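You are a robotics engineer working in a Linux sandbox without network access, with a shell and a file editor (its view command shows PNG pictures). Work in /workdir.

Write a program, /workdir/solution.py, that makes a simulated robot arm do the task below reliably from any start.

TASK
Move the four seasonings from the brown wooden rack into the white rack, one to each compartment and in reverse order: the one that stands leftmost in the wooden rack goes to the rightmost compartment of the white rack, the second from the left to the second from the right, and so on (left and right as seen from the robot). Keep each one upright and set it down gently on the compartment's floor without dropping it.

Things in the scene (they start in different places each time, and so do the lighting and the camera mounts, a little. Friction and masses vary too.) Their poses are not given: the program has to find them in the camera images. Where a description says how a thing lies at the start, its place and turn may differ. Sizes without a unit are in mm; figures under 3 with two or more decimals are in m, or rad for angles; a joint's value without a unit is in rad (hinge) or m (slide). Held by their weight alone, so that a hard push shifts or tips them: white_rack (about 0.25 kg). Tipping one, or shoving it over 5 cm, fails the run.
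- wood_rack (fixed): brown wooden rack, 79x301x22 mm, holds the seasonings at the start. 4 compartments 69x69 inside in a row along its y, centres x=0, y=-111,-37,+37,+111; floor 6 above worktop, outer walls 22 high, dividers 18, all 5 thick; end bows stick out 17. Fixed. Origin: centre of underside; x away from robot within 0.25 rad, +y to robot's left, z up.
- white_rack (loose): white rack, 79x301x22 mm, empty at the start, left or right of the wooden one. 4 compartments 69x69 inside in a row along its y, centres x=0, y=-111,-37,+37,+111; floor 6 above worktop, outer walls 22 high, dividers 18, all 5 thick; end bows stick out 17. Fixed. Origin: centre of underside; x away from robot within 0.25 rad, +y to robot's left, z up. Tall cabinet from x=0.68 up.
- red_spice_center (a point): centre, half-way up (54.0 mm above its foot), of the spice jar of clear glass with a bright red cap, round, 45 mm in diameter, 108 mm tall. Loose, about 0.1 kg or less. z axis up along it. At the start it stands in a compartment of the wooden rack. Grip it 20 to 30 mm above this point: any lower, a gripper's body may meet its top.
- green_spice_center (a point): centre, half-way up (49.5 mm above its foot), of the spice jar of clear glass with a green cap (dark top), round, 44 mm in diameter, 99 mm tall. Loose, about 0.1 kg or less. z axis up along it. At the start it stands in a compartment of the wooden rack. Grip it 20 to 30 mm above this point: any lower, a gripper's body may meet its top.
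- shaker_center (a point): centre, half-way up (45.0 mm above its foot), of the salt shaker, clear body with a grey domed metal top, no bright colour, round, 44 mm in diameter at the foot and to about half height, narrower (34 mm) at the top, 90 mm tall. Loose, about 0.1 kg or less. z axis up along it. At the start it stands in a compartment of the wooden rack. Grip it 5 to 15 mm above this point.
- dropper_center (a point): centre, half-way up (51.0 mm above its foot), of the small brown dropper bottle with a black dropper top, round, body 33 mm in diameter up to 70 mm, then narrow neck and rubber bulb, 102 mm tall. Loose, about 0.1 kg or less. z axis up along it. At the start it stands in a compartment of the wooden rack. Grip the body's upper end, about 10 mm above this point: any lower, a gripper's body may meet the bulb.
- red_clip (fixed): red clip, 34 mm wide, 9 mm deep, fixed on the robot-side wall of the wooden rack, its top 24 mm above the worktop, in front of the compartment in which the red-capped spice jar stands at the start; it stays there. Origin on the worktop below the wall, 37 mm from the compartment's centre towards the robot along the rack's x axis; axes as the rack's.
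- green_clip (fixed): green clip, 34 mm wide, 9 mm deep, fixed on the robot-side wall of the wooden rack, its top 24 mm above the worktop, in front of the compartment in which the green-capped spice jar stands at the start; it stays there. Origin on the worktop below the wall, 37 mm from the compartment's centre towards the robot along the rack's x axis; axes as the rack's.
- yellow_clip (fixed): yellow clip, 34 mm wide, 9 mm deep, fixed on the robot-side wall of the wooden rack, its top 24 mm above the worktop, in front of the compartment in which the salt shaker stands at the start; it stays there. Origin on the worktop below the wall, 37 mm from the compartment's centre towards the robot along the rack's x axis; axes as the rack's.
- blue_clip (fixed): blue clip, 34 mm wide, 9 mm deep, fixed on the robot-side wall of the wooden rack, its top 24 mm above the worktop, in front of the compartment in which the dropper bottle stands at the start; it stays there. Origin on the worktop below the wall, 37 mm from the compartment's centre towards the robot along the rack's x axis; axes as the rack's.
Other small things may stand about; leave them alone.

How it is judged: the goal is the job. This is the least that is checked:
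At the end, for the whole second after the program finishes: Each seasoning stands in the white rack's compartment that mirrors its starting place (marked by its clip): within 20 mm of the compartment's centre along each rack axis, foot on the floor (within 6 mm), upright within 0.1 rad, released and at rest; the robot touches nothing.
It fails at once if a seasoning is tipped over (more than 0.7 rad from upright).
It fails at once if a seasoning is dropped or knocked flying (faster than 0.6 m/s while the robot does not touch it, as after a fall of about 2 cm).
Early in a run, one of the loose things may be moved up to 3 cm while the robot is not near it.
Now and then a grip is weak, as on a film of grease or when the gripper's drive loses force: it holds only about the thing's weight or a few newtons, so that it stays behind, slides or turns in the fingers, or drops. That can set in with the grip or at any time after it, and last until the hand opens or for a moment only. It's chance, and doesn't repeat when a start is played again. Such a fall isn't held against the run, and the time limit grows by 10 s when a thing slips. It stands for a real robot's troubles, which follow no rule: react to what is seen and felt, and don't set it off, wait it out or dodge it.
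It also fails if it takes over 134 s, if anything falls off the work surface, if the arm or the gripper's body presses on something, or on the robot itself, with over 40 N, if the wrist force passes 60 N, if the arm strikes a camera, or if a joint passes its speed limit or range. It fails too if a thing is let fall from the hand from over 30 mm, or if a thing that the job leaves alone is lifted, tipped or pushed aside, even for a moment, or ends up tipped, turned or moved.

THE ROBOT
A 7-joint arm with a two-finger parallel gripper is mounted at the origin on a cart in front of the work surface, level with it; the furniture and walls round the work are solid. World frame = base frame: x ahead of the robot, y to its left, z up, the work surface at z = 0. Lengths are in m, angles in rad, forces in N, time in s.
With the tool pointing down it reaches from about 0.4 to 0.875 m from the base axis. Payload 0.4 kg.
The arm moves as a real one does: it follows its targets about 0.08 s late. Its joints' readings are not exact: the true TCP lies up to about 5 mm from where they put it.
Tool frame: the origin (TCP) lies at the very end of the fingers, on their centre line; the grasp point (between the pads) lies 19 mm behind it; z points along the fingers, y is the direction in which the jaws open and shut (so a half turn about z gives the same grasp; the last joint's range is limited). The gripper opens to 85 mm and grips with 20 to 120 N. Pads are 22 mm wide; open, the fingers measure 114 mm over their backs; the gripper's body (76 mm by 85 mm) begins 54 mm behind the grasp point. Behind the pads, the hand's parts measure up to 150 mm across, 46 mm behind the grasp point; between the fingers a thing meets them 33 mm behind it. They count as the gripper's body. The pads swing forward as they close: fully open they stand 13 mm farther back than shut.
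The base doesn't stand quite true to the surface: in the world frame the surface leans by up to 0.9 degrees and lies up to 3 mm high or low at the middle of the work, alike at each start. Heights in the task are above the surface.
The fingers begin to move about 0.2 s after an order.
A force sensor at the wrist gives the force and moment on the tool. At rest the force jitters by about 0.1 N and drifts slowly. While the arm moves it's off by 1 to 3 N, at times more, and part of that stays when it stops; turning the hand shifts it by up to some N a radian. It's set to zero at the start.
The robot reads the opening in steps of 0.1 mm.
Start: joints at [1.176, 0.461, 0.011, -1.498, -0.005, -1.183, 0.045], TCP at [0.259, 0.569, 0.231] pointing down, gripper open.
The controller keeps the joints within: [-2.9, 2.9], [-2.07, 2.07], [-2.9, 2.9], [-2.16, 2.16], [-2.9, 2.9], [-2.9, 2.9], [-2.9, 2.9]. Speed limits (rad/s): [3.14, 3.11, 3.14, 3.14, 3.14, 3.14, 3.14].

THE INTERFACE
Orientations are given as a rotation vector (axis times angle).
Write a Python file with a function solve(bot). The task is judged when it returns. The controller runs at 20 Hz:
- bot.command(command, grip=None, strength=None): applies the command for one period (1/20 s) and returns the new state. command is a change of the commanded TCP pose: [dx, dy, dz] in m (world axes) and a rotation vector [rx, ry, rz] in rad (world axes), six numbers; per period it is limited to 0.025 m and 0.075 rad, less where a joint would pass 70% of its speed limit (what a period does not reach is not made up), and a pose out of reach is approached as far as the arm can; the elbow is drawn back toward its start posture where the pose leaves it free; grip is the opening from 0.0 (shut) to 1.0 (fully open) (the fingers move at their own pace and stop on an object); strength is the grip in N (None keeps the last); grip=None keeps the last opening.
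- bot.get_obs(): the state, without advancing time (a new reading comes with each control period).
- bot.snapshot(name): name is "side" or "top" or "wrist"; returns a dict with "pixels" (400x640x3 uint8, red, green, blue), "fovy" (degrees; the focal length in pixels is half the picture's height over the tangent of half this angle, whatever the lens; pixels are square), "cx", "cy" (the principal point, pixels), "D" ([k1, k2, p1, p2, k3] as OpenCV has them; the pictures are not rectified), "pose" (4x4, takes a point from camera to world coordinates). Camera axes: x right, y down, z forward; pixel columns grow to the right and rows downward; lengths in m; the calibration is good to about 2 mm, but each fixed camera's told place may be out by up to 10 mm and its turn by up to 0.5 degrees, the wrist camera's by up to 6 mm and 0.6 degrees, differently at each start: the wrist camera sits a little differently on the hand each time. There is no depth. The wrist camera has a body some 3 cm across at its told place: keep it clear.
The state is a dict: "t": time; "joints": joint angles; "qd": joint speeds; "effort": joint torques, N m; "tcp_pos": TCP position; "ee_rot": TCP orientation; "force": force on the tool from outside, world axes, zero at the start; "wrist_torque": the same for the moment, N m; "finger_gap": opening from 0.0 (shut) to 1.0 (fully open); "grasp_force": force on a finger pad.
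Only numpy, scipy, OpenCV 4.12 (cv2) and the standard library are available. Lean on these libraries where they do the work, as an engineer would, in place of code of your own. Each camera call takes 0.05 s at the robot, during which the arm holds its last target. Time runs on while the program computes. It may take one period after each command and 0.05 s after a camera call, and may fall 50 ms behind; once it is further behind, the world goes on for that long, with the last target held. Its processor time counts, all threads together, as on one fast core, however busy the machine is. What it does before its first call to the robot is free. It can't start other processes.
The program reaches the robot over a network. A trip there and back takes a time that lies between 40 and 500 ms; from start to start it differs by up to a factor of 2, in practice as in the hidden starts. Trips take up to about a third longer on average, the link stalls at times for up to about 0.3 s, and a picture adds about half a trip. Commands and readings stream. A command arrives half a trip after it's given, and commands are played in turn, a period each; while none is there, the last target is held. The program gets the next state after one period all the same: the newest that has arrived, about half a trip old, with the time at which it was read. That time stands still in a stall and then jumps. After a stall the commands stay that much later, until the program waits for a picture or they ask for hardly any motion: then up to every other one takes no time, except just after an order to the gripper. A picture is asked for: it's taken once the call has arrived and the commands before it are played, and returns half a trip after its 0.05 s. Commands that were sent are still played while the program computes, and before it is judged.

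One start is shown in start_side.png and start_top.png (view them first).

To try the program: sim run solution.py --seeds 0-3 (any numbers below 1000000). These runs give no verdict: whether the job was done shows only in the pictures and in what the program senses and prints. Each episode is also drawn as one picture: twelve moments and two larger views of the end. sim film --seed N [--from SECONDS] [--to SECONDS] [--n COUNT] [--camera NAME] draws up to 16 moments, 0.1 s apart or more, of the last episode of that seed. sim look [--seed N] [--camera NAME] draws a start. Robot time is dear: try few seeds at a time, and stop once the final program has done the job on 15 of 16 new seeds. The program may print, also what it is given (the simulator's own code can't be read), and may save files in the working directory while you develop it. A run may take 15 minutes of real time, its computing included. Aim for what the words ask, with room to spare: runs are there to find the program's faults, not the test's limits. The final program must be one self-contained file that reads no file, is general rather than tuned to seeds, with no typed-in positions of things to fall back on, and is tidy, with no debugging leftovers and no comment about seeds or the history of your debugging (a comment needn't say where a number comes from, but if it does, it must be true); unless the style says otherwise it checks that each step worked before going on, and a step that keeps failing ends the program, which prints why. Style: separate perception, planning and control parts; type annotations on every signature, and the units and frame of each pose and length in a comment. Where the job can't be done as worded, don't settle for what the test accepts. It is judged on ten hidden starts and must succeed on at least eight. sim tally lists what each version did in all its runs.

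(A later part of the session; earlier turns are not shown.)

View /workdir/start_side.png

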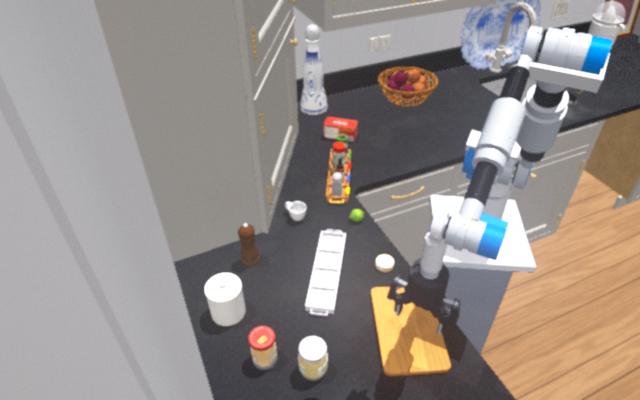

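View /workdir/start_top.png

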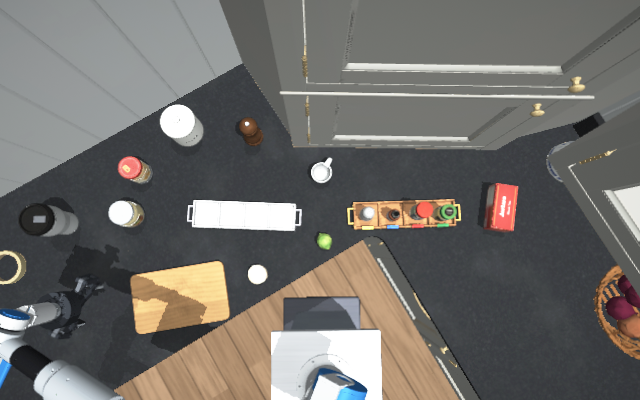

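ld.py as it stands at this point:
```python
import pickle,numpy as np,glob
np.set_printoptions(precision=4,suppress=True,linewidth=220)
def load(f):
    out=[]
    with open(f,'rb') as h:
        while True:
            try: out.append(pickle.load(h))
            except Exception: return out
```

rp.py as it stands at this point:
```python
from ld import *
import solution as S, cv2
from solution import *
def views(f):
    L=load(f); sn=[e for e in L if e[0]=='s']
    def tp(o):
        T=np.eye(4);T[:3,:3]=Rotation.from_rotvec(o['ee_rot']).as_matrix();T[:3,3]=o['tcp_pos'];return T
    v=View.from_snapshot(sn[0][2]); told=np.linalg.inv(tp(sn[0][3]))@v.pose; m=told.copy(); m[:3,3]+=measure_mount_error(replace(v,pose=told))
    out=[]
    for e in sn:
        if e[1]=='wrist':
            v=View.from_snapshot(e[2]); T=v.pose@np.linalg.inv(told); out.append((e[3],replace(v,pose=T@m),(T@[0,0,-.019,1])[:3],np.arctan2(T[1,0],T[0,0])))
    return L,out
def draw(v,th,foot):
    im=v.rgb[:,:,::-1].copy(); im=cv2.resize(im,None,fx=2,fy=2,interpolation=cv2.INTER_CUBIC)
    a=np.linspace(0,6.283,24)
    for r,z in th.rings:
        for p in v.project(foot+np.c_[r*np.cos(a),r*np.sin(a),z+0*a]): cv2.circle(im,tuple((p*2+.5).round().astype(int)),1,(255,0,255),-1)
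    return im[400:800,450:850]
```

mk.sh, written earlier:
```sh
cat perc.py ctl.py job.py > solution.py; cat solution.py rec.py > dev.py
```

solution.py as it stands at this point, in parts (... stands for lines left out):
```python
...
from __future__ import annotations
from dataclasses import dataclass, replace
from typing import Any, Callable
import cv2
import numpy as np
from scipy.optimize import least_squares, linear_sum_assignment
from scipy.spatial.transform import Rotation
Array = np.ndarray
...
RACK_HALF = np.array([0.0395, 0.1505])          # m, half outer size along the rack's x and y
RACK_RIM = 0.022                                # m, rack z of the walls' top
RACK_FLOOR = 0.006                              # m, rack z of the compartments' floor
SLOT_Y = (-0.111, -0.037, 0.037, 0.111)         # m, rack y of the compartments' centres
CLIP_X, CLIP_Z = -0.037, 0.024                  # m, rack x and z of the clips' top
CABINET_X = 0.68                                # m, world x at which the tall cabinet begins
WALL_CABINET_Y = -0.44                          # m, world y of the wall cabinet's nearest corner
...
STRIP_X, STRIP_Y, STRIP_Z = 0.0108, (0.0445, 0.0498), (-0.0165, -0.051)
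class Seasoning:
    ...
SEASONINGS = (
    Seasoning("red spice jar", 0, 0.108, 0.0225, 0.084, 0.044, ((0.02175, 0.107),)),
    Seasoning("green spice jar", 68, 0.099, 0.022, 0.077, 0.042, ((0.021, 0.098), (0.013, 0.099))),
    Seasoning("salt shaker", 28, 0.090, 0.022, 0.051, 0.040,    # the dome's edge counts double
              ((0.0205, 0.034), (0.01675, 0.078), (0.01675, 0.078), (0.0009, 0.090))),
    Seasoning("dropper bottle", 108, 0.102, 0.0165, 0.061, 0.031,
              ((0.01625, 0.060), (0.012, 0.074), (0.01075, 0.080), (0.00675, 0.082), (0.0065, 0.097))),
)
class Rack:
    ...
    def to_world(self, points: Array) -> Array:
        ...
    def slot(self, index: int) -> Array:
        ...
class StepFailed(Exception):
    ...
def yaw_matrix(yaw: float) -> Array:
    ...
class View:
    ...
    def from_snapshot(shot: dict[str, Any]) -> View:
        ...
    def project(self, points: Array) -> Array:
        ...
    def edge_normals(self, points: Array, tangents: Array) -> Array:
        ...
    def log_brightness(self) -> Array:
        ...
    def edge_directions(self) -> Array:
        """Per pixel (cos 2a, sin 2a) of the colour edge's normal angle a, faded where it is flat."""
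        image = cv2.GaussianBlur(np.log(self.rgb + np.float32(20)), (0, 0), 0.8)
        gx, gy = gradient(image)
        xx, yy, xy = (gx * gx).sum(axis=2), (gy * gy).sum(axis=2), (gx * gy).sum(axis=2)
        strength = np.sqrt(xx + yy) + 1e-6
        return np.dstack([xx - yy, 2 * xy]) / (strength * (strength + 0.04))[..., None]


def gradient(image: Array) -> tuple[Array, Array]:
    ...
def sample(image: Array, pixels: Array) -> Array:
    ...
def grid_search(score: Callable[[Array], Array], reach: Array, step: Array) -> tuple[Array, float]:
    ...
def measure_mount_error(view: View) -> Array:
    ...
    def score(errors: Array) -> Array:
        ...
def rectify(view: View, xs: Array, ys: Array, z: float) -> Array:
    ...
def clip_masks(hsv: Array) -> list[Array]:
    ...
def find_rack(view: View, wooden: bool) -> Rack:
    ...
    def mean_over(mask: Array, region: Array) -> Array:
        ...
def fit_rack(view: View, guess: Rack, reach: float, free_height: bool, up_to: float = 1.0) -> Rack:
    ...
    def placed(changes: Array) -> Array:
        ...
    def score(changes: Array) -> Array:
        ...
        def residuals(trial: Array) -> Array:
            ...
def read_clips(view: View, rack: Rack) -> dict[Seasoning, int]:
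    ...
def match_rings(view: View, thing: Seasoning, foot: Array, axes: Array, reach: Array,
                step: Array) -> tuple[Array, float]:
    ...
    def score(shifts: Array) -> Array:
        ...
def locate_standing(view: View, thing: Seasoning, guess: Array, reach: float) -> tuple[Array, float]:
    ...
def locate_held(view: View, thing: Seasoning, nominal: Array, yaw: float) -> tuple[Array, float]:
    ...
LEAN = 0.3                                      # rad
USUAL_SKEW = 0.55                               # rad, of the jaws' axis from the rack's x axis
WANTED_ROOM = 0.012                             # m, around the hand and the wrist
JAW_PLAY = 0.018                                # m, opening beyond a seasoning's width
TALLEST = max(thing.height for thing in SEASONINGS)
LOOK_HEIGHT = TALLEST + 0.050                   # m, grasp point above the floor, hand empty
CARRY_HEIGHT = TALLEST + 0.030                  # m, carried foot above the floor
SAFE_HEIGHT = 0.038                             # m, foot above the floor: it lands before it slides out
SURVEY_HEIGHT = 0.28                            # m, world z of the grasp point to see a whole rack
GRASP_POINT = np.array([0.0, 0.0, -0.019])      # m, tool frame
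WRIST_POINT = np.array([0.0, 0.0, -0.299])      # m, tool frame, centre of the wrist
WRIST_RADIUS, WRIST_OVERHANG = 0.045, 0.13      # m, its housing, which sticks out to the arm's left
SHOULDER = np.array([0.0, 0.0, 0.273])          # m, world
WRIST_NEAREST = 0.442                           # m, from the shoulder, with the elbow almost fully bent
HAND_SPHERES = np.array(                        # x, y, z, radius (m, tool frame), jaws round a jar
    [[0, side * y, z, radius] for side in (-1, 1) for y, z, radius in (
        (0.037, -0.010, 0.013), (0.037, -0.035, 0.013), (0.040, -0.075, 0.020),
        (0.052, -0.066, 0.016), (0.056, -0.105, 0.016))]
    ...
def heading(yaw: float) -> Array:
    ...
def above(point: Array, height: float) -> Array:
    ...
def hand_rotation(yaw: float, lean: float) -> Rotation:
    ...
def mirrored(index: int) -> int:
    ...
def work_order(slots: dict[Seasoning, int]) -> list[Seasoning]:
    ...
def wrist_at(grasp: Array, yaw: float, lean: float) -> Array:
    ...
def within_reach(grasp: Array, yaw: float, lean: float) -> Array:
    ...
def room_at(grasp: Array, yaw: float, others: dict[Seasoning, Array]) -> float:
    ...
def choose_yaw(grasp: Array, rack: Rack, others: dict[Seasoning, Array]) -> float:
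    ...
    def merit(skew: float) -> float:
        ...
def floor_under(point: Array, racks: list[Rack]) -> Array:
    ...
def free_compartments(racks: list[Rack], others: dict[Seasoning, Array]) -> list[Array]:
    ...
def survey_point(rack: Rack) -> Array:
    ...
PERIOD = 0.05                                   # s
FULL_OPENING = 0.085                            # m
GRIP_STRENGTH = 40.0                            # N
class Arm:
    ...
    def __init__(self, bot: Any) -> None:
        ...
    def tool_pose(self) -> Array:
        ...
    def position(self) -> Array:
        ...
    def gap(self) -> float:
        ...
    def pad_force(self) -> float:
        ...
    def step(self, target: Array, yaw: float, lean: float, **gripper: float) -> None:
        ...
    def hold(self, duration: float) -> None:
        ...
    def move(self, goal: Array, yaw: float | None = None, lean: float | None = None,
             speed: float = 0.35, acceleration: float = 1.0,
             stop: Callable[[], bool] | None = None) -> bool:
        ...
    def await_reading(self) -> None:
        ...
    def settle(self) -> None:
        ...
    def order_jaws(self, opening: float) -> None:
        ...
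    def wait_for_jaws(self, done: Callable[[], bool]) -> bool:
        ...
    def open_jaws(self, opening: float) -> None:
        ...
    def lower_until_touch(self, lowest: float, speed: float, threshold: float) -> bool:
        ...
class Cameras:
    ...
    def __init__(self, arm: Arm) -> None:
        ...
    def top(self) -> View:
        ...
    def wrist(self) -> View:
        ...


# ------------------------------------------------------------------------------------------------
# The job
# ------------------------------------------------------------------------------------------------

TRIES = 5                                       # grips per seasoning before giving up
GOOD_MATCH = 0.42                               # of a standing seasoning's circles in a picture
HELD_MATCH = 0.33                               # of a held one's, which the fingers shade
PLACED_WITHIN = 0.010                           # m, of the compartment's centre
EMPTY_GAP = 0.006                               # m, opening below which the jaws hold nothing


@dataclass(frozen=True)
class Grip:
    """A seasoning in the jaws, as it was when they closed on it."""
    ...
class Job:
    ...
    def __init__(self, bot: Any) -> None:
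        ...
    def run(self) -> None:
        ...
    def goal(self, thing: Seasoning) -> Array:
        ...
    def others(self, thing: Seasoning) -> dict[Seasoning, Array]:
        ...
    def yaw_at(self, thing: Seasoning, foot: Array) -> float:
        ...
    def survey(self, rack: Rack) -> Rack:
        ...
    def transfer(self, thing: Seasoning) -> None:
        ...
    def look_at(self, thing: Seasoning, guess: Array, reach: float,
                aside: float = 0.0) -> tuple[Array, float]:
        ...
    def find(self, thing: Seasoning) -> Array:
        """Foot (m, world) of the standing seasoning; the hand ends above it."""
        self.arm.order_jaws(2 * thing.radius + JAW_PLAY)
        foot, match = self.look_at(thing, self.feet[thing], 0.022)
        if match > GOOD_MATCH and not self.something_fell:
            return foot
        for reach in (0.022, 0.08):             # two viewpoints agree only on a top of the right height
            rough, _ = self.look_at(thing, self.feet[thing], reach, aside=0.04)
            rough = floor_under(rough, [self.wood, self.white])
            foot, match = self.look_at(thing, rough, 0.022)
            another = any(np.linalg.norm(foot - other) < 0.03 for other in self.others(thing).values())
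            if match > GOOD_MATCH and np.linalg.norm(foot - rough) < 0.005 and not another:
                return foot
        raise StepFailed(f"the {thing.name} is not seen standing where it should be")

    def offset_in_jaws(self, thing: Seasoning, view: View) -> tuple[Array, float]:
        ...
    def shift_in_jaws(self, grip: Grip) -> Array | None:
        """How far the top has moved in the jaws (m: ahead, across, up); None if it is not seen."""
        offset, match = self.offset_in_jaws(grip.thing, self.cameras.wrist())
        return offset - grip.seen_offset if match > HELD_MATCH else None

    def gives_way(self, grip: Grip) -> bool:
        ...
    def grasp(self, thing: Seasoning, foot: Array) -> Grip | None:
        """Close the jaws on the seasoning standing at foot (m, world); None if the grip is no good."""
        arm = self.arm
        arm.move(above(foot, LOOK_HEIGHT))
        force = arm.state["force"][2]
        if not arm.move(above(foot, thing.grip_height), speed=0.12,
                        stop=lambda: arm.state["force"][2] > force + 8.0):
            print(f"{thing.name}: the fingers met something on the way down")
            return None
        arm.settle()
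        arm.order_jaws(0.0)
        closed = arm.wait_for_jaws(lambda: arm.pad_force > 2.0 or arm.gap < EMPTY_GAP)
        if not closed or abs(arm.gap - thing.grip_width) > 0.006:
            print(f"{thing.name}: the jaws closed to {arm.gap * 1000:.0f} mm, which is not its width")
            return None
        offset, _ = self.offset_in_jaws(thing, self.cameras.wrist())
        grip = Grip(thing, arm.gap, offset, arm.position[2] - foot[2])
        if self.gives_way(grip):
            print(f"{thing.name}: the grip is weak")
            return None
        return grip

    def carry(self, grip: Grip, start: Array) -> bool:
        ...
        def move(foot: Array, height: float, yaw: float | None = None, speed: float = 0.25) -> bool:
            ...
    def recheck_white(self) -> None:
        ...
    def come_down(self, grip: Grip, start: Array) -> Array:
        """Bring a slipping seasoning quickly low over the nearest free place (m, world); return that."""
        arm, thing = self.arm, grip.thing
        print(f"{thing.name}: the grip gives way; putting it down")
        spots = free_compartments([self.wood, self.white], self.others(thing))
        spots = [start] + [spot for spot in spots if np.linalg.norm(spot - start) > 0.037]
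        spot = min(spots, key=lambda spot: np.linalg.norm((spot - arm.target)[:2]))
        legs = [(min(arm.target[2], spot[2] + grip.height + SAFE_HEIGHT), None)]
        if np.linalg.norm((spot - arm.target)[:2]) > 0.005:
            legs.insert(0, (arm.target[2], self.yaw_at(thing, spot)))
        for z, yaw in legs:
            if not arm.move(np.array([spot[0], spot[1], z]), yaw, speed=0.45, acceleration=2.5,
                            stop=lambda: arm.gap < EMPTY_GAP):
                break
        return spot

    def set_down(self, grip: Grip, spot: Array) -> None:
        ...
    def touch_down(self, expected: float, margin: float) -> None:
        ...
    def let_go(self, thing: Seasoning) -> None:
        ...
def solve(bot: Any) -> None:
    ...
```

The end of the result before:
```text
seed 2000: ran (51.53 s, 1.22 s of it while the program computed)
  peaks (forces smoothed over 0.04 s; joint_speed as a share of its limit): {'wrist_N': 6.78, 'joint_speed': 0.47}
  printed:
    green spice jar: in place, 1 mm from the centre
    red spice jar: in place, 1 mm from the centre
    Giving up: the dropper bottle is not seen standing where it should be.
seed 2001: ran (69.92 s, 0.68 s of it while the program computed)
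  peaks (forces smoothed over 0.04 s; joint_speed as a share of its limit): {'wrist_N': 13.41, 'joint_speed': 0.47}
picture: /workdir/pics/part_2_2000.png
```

```bash
cd /workdir; mv data/r_* old; sim run dev.py --seeds 2000,2005,2003 | grep -v -e 'in place, [012] mm' -e drawn; python3 - <<'E'
from ld import *
for f in sorted(glob.glob('data/r_*')):
    C=[e[3] for e in load(f) if e[0]=='c']; print(f); run=[]
    for o in C:
        if o['grasp_force']>1: run.append(o)
        elif run:
            F=np.array([r['grasp_force'] for r in run]); G=np.array([r['finger_gap']*85 for r in run]); print('  ',round(run[0]['t'],1),len(run),'F',np.percentile(F[1:-1],[0,50,100]).round(1),'gap',G[1:-1].min().round(1),G[1:-1].max().round(1)); run=[]
E
```

```text
seed 2000: ran (55.34 s, 1.72 s of it while the program computed)
  peaks (forces smoothed over 0.04 s; joint_speed as a share of its limit): {'wrist_N': 6.81, 'joint_speed': 0.47}
  printed:
    FILE data/r_1799223658469378.pkl
    13.1   racks [ 0.61  -0.261  0.002] 0.0 [0.565 0.195 0.002] -0.04 moved [-0.89  -0.194 -0.   ]
    24.1 red spice jar: the grip is weak
    53.9 Giving up: the dropper bottle is not seen standing where it should be.
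    53.9 {'stand': 0.4, 'held': 0.45}
seed 2005: ran (66.43 s, 1.1 s of it while the program computed)
  peaks (forces smoothed over 0.04 s; joint_speed as a share of its limit): {'wrist_N': 11.88, 'joint_speed': 0.54}
  printed:
    FILE data/r_1799223658333111.pkl
    16.6   racks [0.532 0.322 0.003] 0.2 [ 0.522 -0.183  0.001] 0.09 moved [-1.122  0.879 -0.   ]
    65.0 All four seasonings stand in the white rack.
    65.0 {'stand': 0.69, 'held': 0.63}
seed 2003: ran (65.83 s, 1.23 s of it while the program computed)
  peaks (forces smoothed over 0.04 s; joint_speed as a share of its limit): {'wrist_N': 8.14, 'joint_speed': 0.51}
  printed:
    FILE data/r_1799223658332748.pkl
    14.6   racks [ 0.569 -0.222  0.002] 0.25 [0.538 0.3   0.002] -0.13 moved [22.109 -9.467 -0.   ]
    64.4 All four seasonings stand in the white rack.
    64.4 {'stand': 0.63, 'held': 0.55}
3 run
data/r_1799223658332748.pkl
   10.8 166 F [40.7 40.8 41.2] gap 43.6 43.6
   25.2 148 F [39.3 39.6 40.2] gap 30.6 30.6
   39.4 155 F [40.8 40.8 41.3] gap 42.1 42.2
   54.3 162 F [39.3 39.7 40.8] gap 37.9 37.9
data/r_1799223658333111.pkl
   11.8 186 F [39.1 39.6 40.9] gap 37.9 38.0
   28.7 158 F [40.7 40.7 41.2] gap 43.6 43.6
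   43.2 148 F [39.  39.6 40.6] gap 30.6 30.6
   56.6 134 F [40.6 40.6 41.5] gap 42.1 42.1
data/r_1799223658469378.pkl
   9.8 171 F [42.1 42.1 42.7] gap 42.2 42.2
   23.9 10 F [ 4.1 28.2 41.1] gap 43.6 44.3
   27.4 140 F [40.7 40.7 41.3] gap 43.6 43.6
   40.7 149 F [39.3 39.6 40.3] gap 30.6 30.7
```

```bash
cd /workdir; cat > tune.py <<'E'
from rp import *
W=[.0437,.0421,.0375,.0305]
held={t:[] for t in SEASONINGS}; stand={t:[] for t in SEASONINGS}
fs=sorted(glob.glob('data/r_*'))+[f for f in sorted(glob.glob('old/r_*')) if f>'old/r_1799222150' and '9223061' not in f]
for f in fs:
    L,V=views(f)
    H=lambda k: .015<V[k][0]['finger_gap']*.085<.046
    for k,(o,v,g,yaw) in enumerate(V):
        if H(k) and o['grasp_force']>30:
            i=int(np.argmin(abs(np.array(W)-o['finger_gap']*.085))); th=SEASONINGS[i]
            gh=th.grip_height if not(i==2 and f<'old/r_1799223' and f[0]=='o') else .056
            foot=above(g,-gh)
            if k%2: held[th].append((v,foot,yaw))
            if not H(k-1): stand[th].append((V[k-1][1],foot))
            if k+1<len(V) and not H(k+1): stand[th].append((V[k+1][1],foot))
print(len(fs),[len(x) for x in stand.values()])
for off,eps,sig in ((20,.04,.8),(8,.04,.8),(8,.02,.8),(8,.02,1.0),(8,.01,1.0)):
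    cache={}
    def ed(self):
        if id(self) not in cache:
            image=cv2.GaussianBlur(np.log(self.rgb+np.float32(off)),(0,0),sig); gx,gy=gradient(image)
            xx,yy,xy=(gx*gx).sum(2),(gy*gy).sum(2),(gx*gy).sum(2); s=np.sqrt(xx+yy)+1e-6
            cache.clear(); cache[id(self)]=np.dstack([xx-yy,2*xy])/(s*(s+eps))[...,None]
        return cache[id(self)]
    View.edge_directions=ed; print(off,eps,sig)
    for th in SEASONINGS:
        St=[];N=[]
        for v,p in stand[th]:
            St.append(locate_standing(v,th,p,.022)); N.append(max(locate_standing(v,th,p+d,.022)[1] for d in ([0,.074,0],[.07,0,0])))
        e=np.array([np.linalg.norm(s[0]-p) for s,(v,p) in zip(St,stand[th])])*1e3
        Hh=[locate_held(v,th,p,y) for v,p,y in held[th]]; d=np.array([(h[0]-p)@yaw_matrix(y) for h,(v,p,y) in zip(Hh,held[th])])*1e3
        print('  ',th.name[:6],'err',np.sort(e)[-3:].round(1),'q',np.sort([s[1] for s in St])[:3].round(2),'neg',np.sort(N)[-3:].round(2),'held q',round(min(h[1] for h in Hh),2),'z',np.percentile(d[:,2],[0,10,90,100]).round(1))
E
python3 tune.py
```

```text
21 [40, 42, 41, 43]
20 0.04 0.8
   red sp err [1.5 1.8 2.3] q [0.61 0.63 0.63] neg [0.32 0.32 0.77] held q 0.7 z [-6.  -2.5 -0.   2. ]
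   green  err [1.1 1.1 1.5] q [0.6  0.68 0.69] neg [0.26 0.27 0.27] held q 0.68 z [-1.5 -1.   2.5  3.5]
   salt s err [2.  2.1 2.3] q [0.57 0.6  0.62] neg [0.21 0.23 0.23] held q 0.57 z [-1.5 -1.   2.   2.5]
   droppe err [1.5 1.6 1.7] q [0.4  0.56 0.58] neg [0.25 0.25 0.31] held q 0.46 z [-4. -3. -0.  1.]
8 0.04 0.8
   red sp err [1.6 1.8 2.3] q [0.62 0.64 0.64] neg [0.33 0.33 0.78] held q 0.71 z [-5.5 -2.5 -0.   2. ]
   green  err [1.1 1.1 1.5] q [0.62 0.69 0.7 ] neg [0.27 0.27 0.28] held q 0.69 z [-1.5 -1.   2.5  3.5]
   salt s err [2.  2.1 2.3] q [0.58 0.61 0.63] neg [0.21 0.23 0.24] held q 0.58 z [-1.5 -1.   2.   2.5]
   droppe err [1.5 1.6 1.7] q [0.42 0.58 0.6 ] neg [0.25 0.26 0.32] held q 0.47 z [-4.  -3.4 -0.   0.5]
8 0.02 0.8
   red sp err [1.6 1.8 2.3] q [0.68 0.71 0.71] neg [0.36 0.37 0.83] held q 0.78 z [-6.5 -2.5 -0.   2.5]
   green  err [1.1 1.1 1.3] q [0.71 0.76 0.77] neg [0.3 0.3 0.3] held q 0.77 z [-1.5 -1.   2.5  3.5]
   salt s err [2.  2.1 2.3] q [0.64 0.7  0.7 ] neg [0.25 0.26 0.28] held q 0.63 z [-3.5 -2.   2.   2.5]
   droppe err [1.5 1.8 2. ] q [0.51 0.68 0.7 ] neg [0.28 0.29 0.43] held q 0.52 z [-4.  -3.5 -0.   0.5]
8 0.02 1.0
   red sp err [1.6 1.8 2.3] q [0.67 0.69 0.7 ] neg [0.37 0.39 0.85] held q 0.79 z [-6.5 -2.5 -0.5  2.5]
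   green  err [1.1 1.1 1.5] q [0.7  0.76 0.77] neg [0.31 0.31 0.31] held q 0.76 z [-2.  -1.   2.5  3.5]
   salt s err [2.  2.1 2.3] q [0.64 0.69 0.7 ] neg [0.26 0.26 0.28] held q 0.65 z [-3.5 -2.   1.   2.5]
   droppe err [1.7 2.  2.1] q [0.5  0.67 0.69] neg [0.29 0.29 0.44] held q 0.52 z [-4.  -3.5 -0.   0.5]
8 0.01 1.0
   red sp err [1.6 1.8 2.3] q [0.71 0.74 0.75] neg [0.4  0.44 0.9 ] held q 0.84 z [-6.5 -2.5 -0.5  2.5]
   green  err [1.1 1.1 1.5] q [0.77 0.81 0.81] neg [0.34 0.34 0.34] held q 0.8 z [-2.  -1.5  2.5  3.5]
   salt s err [2.  2.1 2.5] q [0.68 0.73 0.74] neg [0.28 0.31 0.32] held q 0.71 z [-6.5 -2.5  0.5  2.5]
   droppe err [1.9 2.  2.3] q [0.58 0.75 0.77] neg [0.31 0.31 0.55] held q 0.55 z [-7. -4. -0.  1.]
```

```bash
cd /workdir; python3 - <<'E'
s=open('perc.py').read()
s=s.replace("np.log(self.rgb + np.float32(20))","np.log(self.rgb + np.float32(8))").replace("(strength + 0.04)","(strength + 0.02)")
open('perc.py','w').write(s)
s=open('job.py').read()
a=s.index("GOOD_MATCH = "); b=s.index("PLACED_WITHIN =")
s=s[:a]+"""GOOD_MATCH = 0.55                               # of a seasoning's circles: one picture is proof enough
FAIR_MATCH = 0.36                               # enough if a second viewpoint or the jaws' gap agrees
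"""+s[b:]
s=s.replace("HELD_MATCH","FAIR_MATCH").replace("if match > GOOD_MATCH and np.linalg.norm(foot - rough)","if match > FAIR_MATCH and np.linalg.norm(foot - rough)")
s=s.replace('''print(f"{thing.name}: the grip is weak")''','''print(f"{thing.name}: the grip is weak ({arm.pad_force:.0f} N on the pads)")''')
s=s.replace('''print(f"{thing.name}: the grip gives way; putting it down")''','''print(f"{thing.name}: it slips ({arm.pad_force:.0f} N on the pads, "
              f"{(arm.target[2] - grip.height - start[2]) * 1000:.0f} mm up); putting it down")''')
open('job.py','w').write(s)
E
sh mk.sh; md5sum solution.py; sim run solution.py --seeds 2000 | grep -v drawn; sim run solution.py --seeds 3000-3007 | tee f2.txt | grep -v -e 'in place, [012] mm' -e printed: -e drawn
```

```text
e634acf64f2ec33ee2770d90b366996c  solution.py
seed 2000: ran (65.17 s, 0.76 s of it while the program computed)
  peaks (forces smoothed over 0.04 s; joint_speed as a share of its limit): {'wrist_N': 9.98, 'joint_speed': 0.47}
  printed:
    green spice jar: in place, 1 mm from the centre
    red spice jar: in place, 1 mm from the centre
    dropper bottle: in place, 1 mm from the centre
    salt shaker: in place, 2 mm from the centre
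    All four seasonings stand in the white rack.
1 run
seed 3000: ran (65.85 s, 0.83 s of it while the program computed)
  peaks (forces smoothed over 0.04 s; joint_speed as a share of its limit): {'wrist_N': 16.51, 'joint_speed': 0.45}
    green spice jar: the grip is weak (7 N on the pads)
    All four seasonings stand in the white rack.
seed 3001: ran (75.28 s, 0.68 s of it while the program computed)
  peaks (forces smoothed over 0.04 s; joint_speed as a share of its limit): {'wrist_N': 18.11, 'joint_speed': 0.52}
    dropper bottle: it slips (8 N on the pads, 1 mm up); putting it down
    dropper bottle: the grip is weak (20 N on the pads)
    All four seasonings stand in the white rack.
seed 3002: ran (62.81 s, 0.75 s of it while the program computed)
  peaks (forces smoothed over 0.04 s; joint_speed as a share of its limit): {'wrist_N': 16.58, 'joint_speed': 0.5}
    All four seasonings stand in the white rack.
seed 3003: ran (69.67 s, 0.72 s of it while the program computed)
  peaks (forces smoothed over 0.04 s; joint_speed as a share of its limit): {'wrist_N': 14.84, 'joint_speed': 0.51}
    salt shaker: the grip is weak (14 N on the pads)
    All four seasonings stand in the white rack.
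seed 3004: ran (68.7 s, 0.64 s of it while the program computed)
  peaks (forces smoothed over 0.04 s; joint_speed as a share of its limit): {'wrist_N': 15.42, 'joint_speed': 0.5}
    green spice jar: it slips (19 N on the pads, 51 mm up); putting it down
    All four seasonings stand in the white rack.
seed 3005: ran (69.54 s, 0.83 s of it while the program computed)
  peaks (forces smoothed over 0.04 s; joint_speed as a share of its limit): {'wrist_N': 7.97, 'joint_speed': 0.5}
    red spice jar: it slips (20 N on the pads, 1 mm up); putting it down
    All four seasonings stand in the white rack.
seed 3006: ran (65.84 s, 0.72 s of it while the program computed)
  peaks (forces smoothed over 0.04 s; joint_speed as a share of its limit): {'wrist_N': 18.58, 'joint_speed': 0.51}
    All four seasonings stand in the white rack.
seed 3007: ran (63.41 s, 0.78 s of it while the program computed)
  peaks (forces smoothed over 0.04 s; joint_speed as a share of its limit): {'wrist_N': 14.26, 'joint_speed': 0.52}
    red spice jar: it slips (23 N on the pads, 56 mm up); putting it down
    All four seasonings stand in the white rack.
8 run
```

```bash
cd /workdir; sim run solution.py --seeds 3008-3015 | tee f3.txt | grep -v -e 'in place, [012] mm' -e printed: -e drawn; python3 - <<'E'
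import cv2,glob,numpy as np
fs=sorted(glob.glob('/workdir/pics/film_*_30[01]?.png'),key=lambda f:f[-8:])
ims=[]
for f in fs:
    im=cv2.imread(f)[675+90:675+300,600+50:600+550].copy(); cv2.putText(im,f[-8:-4],(5,200),0,.6,(0,255,0),2); ims.append(im)
cv2.imwrite('/workdir/pics/v.png',np.vstack([np.hstack(ims[i:i+4]) for i in range(0,16,4)]))
ims=[cv2.resize(cv2.imread(f)[675:,:600],(480,360),interpolation=cv2.INTER_AREA) for f in fs]
cv2.imwrite('/workdir/pics/v2.png',np.vstack([np.hstack(ims[i:i+4]) for i in range(0,16,4)]))
E
```

View /workdir/pics/v.png

View /workdir/pics/v2.png

```text
seed 3008: ran (63.76 s, 0.75 s of it while the program computed)
  peaks (forces smoothed over 0.04 s; joint_speed as a share of its limit): {'wrist_N': 13.34, 'joint_speed': 0.52}
    All four seasonings stand in the white rack.
seed 3009: ran (63.21 s, 0.63 s of it while the program computed)
  peaks (forces smoothed over 0.04 s; joint_speed as a share of its limit): {'wrist_N': 15.7, 'joint_speed': 0.51}
    salt shaker: in place, 3 mm from the centre
    All four seasonings stand in the white rack.
seed 3010: ran (71.49 s, 0.76 s of it while the program computed)
  peaks (forces smoothed over 0.04 s; joint_speed as a share of its limit): {'wrist_N': 13.33, 'joint_speed': 0.46}
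    green spice jar: the grip is weak (17 N on the pads)
    green spice jar: it slips (15 N on the pads, 1 mm up); putting it down
    All four seasonings stand in the white rack.
seed 3011: ran (80.48 s, 0.72 s of it while the program computed)
  peaks (forces smoothed over 0.04 s; joint_speed as a share of its limit): {'wrist_N': 12.69, 'joint_speed': 0.57}
    green spice jar: it slips (17 N on the pads, 137 mm up); putting it down
    dropper bottle: it slips (40 N on the pads, 12 mm up); putting it down
    All four seasonings stand in the white rack.
seed 3012: ran (65.78 s, 0.76 s of it while the program computed)
  peaks (forces smoothed over 0.04 s; joint_speed as a share of its limit): {'wrist_N': 9.34, 'joint_speed': 0.47}
    All four seasonings stand in the white rack.
seed 3013: ran (64.99 s, 0.7 s of it while the program computed)
  peaks (forces smoothed over 0.04 s; joint_speed as a share of its limit): {'wrist_N': 20.05, 'joint_speed': 0.45}
    green spice jar: it slips (23 N on the pads, 1 mm up); putting it down
    All four seasonings stand in the white rack.
seed 3014: ran (60.79 s, 0.8 s of it while the program computed)
  peaks (forces smoothed over 0.04 s; joint_speed as a share of its limit): {'wrist_N': 11.21, 'joint_speed': 0.53}
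    All four seasonings stand in the white rack.
seed 3015: ran (71.07 s, 0.81 s of it while the program computed)
  peaks (forces smoothed over 0.04 s; joint_speed as a share of its limit): {'wrist_N': 9.54, 'joint_speed': 0.47}
    red spice jar: the grip is weak (10 N on the pads)
    red spice jar: the grip is weak (17 N on the pads)
    All four seasonings stand in the white rack.
8 run
```

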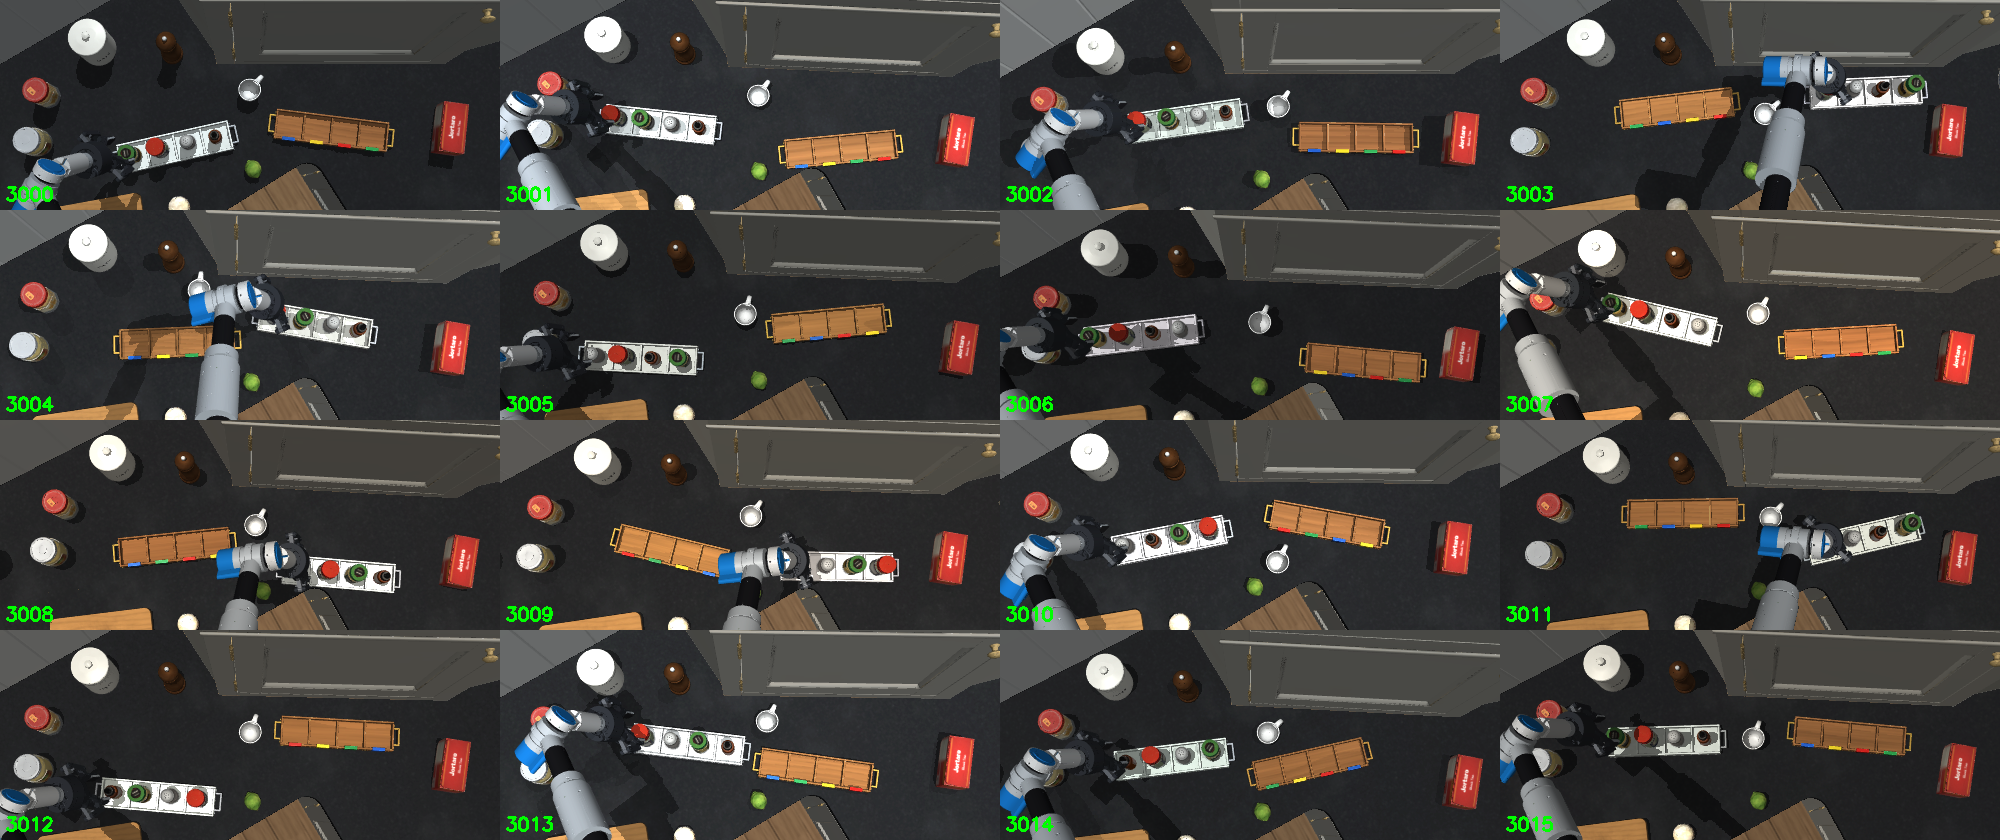

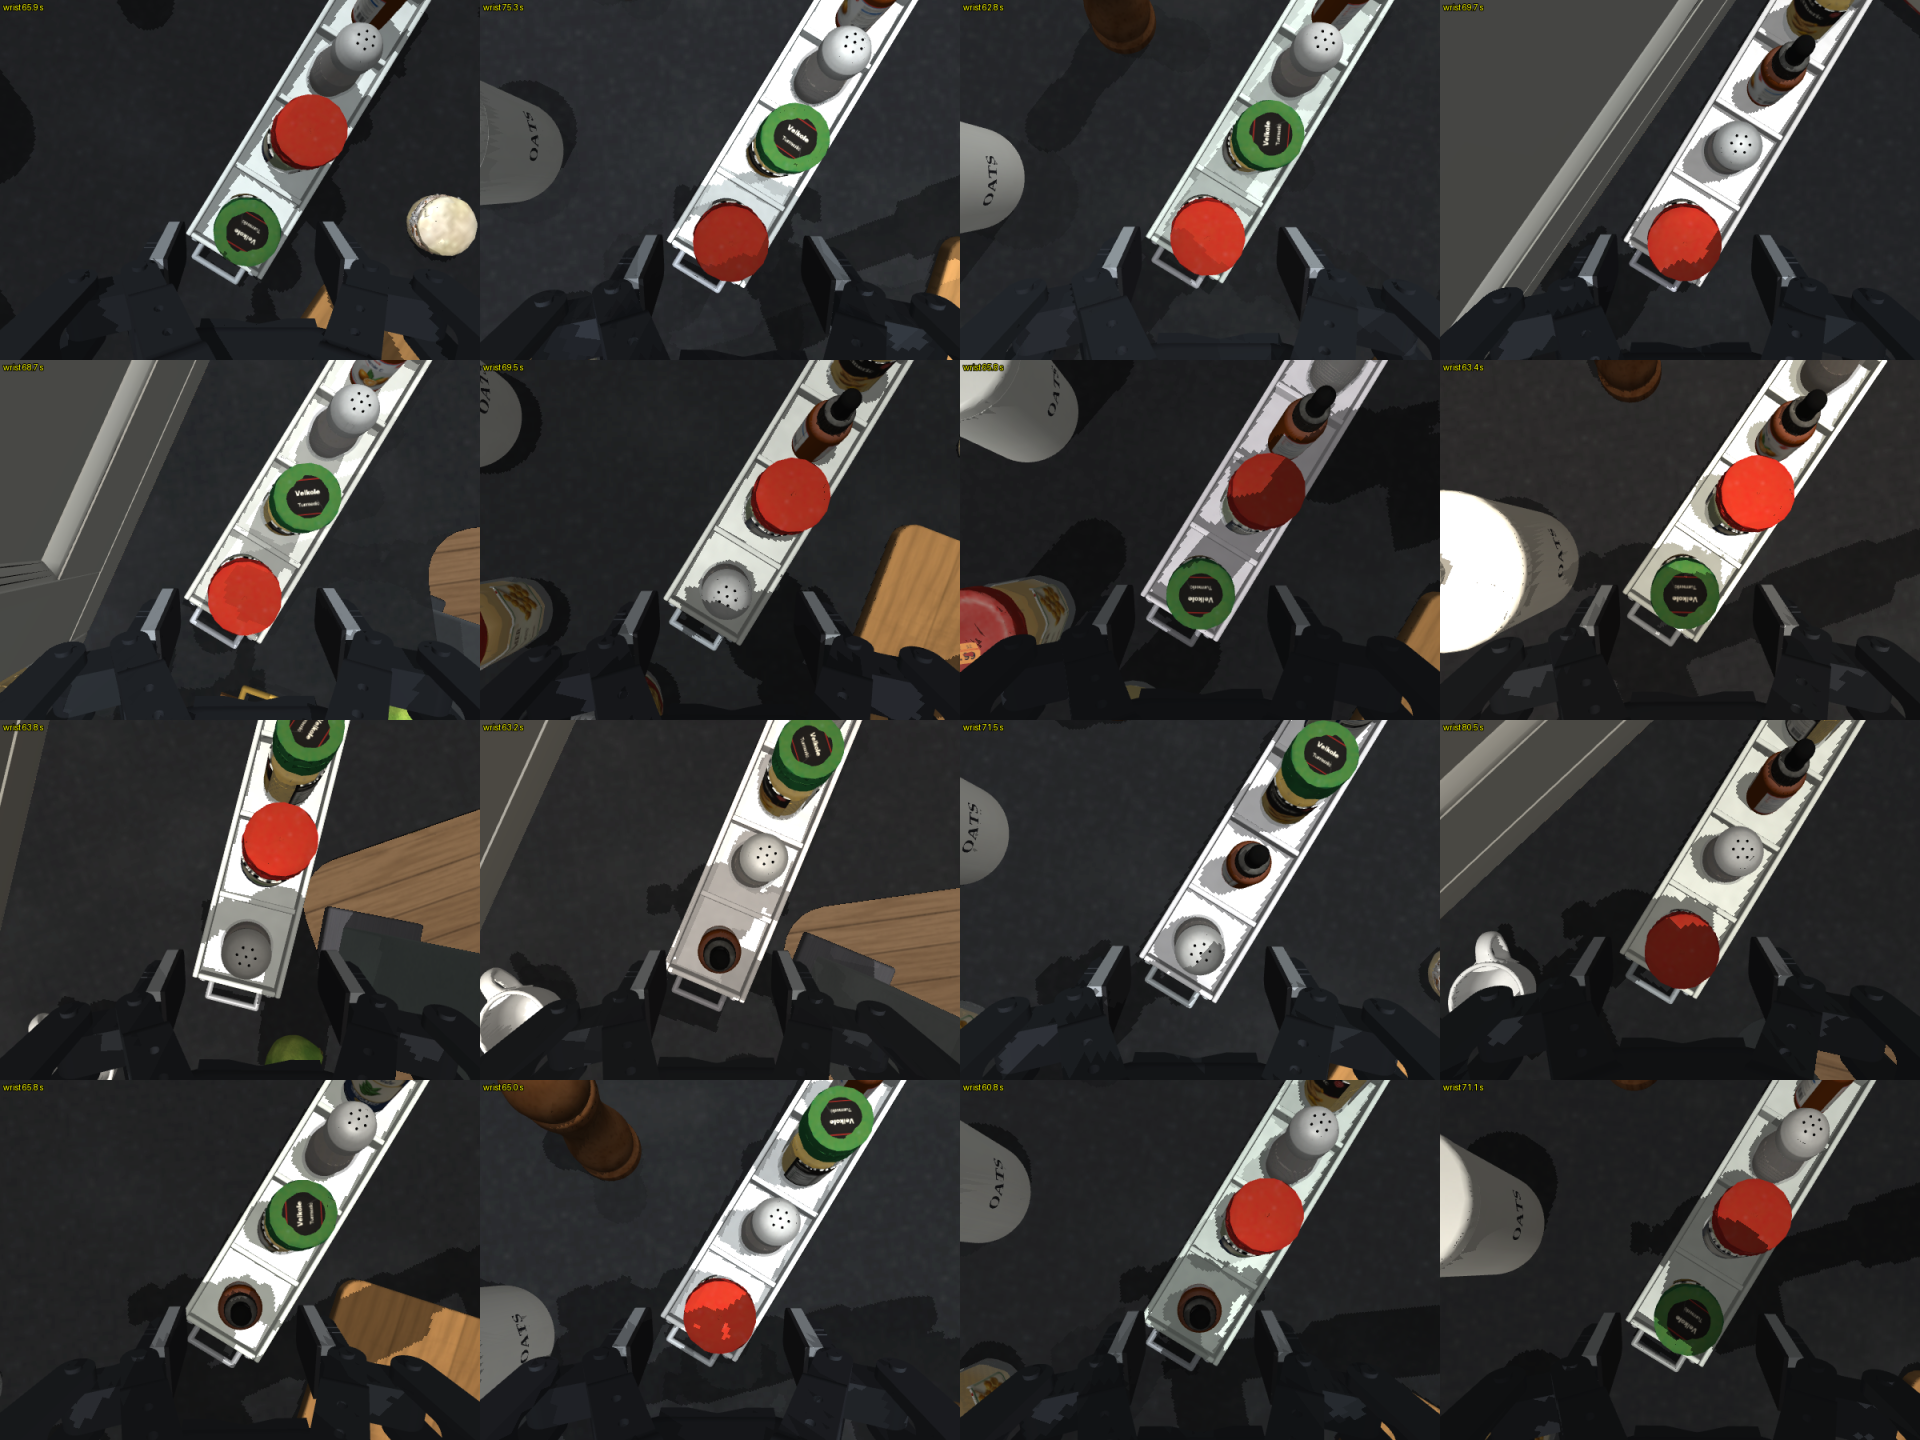

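```bash
cd /workdir; sim tally | tail -25; grep -h -o 'place, [0-9]* mm' f2.txt f3.txt | sort | uniq -c; python3 - <<'E'
import ast
t=ast.parse(open('solution.py').read())
print([n.name for n in ast.walk(t) if isinstance(n,ast.FunctionDef) and (n.returns is None or any(a.annotation is None and a.arg!='self' for a in n.args.args))])
E
grep -n -i -E 'seed|debug|pickle|open\(' solution.py; md5sum solution.py; sim film --seed 3011 --from 11 --to 22 --n 12 --camera wrist; mkdir -p dev; mv base.py probe*.py v[01].py m[12].py t1.py kin*.py lib.py ld.py rp.py rings*.py ev.py scr.py tune.py inj.py dev.py rec.py perc.py ctl.py job.py mk.sh looks.txt f?.txt data old dev/; ls
```

```text
versions 1-2: 7 runs
version 3, probe1.py: 2 runs, on seeds 0-1; peak wrist force 2 N, highest fall 0 mm, largest shift of a thing to be left alone 0 mm
version 4, dev.py: 3 runs, on seeds 0-2; peak wrist force 1 N, highest fall 0 mm, largest shift of a thing to be left alone 0 mm
version 5, dev.py: 3 runs, on seeds 0-2; peak wrist force 34 N, highest fall 16 mm, largest shift of a thing to be left alone 0 mm
version 6, probe2.py: 1 runs, on seeds 3; peak wrist force 2 N, highest fall 0 mm, largest shift of a thing to be left alone 0 mm
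version 7, dev.py: 4 runs, on seeds 0-3; peak wrist force 20 N, highest fall 0 mm, largest shift of a thing to be left alone 0 mm
version 8, dev.py: 6 runs, on seeds 10-15; peak wrist force 19 N, highest fall 0 mm, largest shift of a thing to be left alone 0 mm
version 9, dev.py: 8 runs, on seeds 16-23; peak wrist force 20 N, highest fall 0 mm, largest shift of a thing to be left alone 0 mm
version 10, inj.py: 3 runs, on seeds 106,111,146; peak wrist force 26 N, highest fall 0 mm, largest shift of a thing to be left alone 0 mm
version 11, dev.py: 4 runs, on seeds 109-110,134,139; peak wrist force 19 N, highest fall 0 mm, largest shift of a thing to be left alone 0 mm
version 12, solution.py: 8 runs, on seeds 2000-2007; peak wrist force 15 N, highest fall 0 mm, largest shift of a thing to be left alone 0 mm
version 13, dev.py: 3 runs, on seeds 2000,2003,2005; peak wrist force 12 N, highest fall 0 mm, largest shift of a thing to be left alone 0 mm
version 14, solution.py as it stands: 17 runs, on seeds 2000,3000-3015; peak wrist force 20 N, highest fall 0 mm, largest shift of a thing to be left alone 0 mm
      5 place, 0 mm
     51 place, 1 mm
      7 place, 2 mm
      1 place, 3 mm
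[]
e634acf64f2ec33ee2770d90b366996c  solution.py
picture: /workdir/pics/part_3_3011.png
dev
pics
solution.py
start_side.png
start_top.png
```

View /workdir/pics/part_3_3011.png

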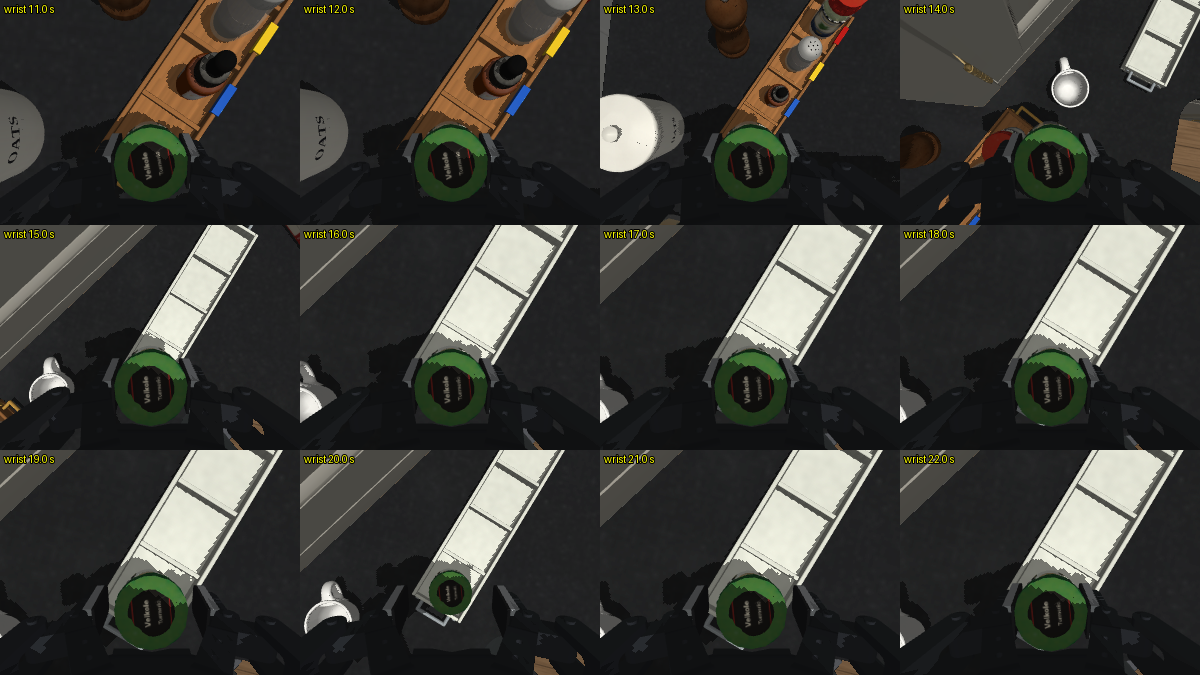

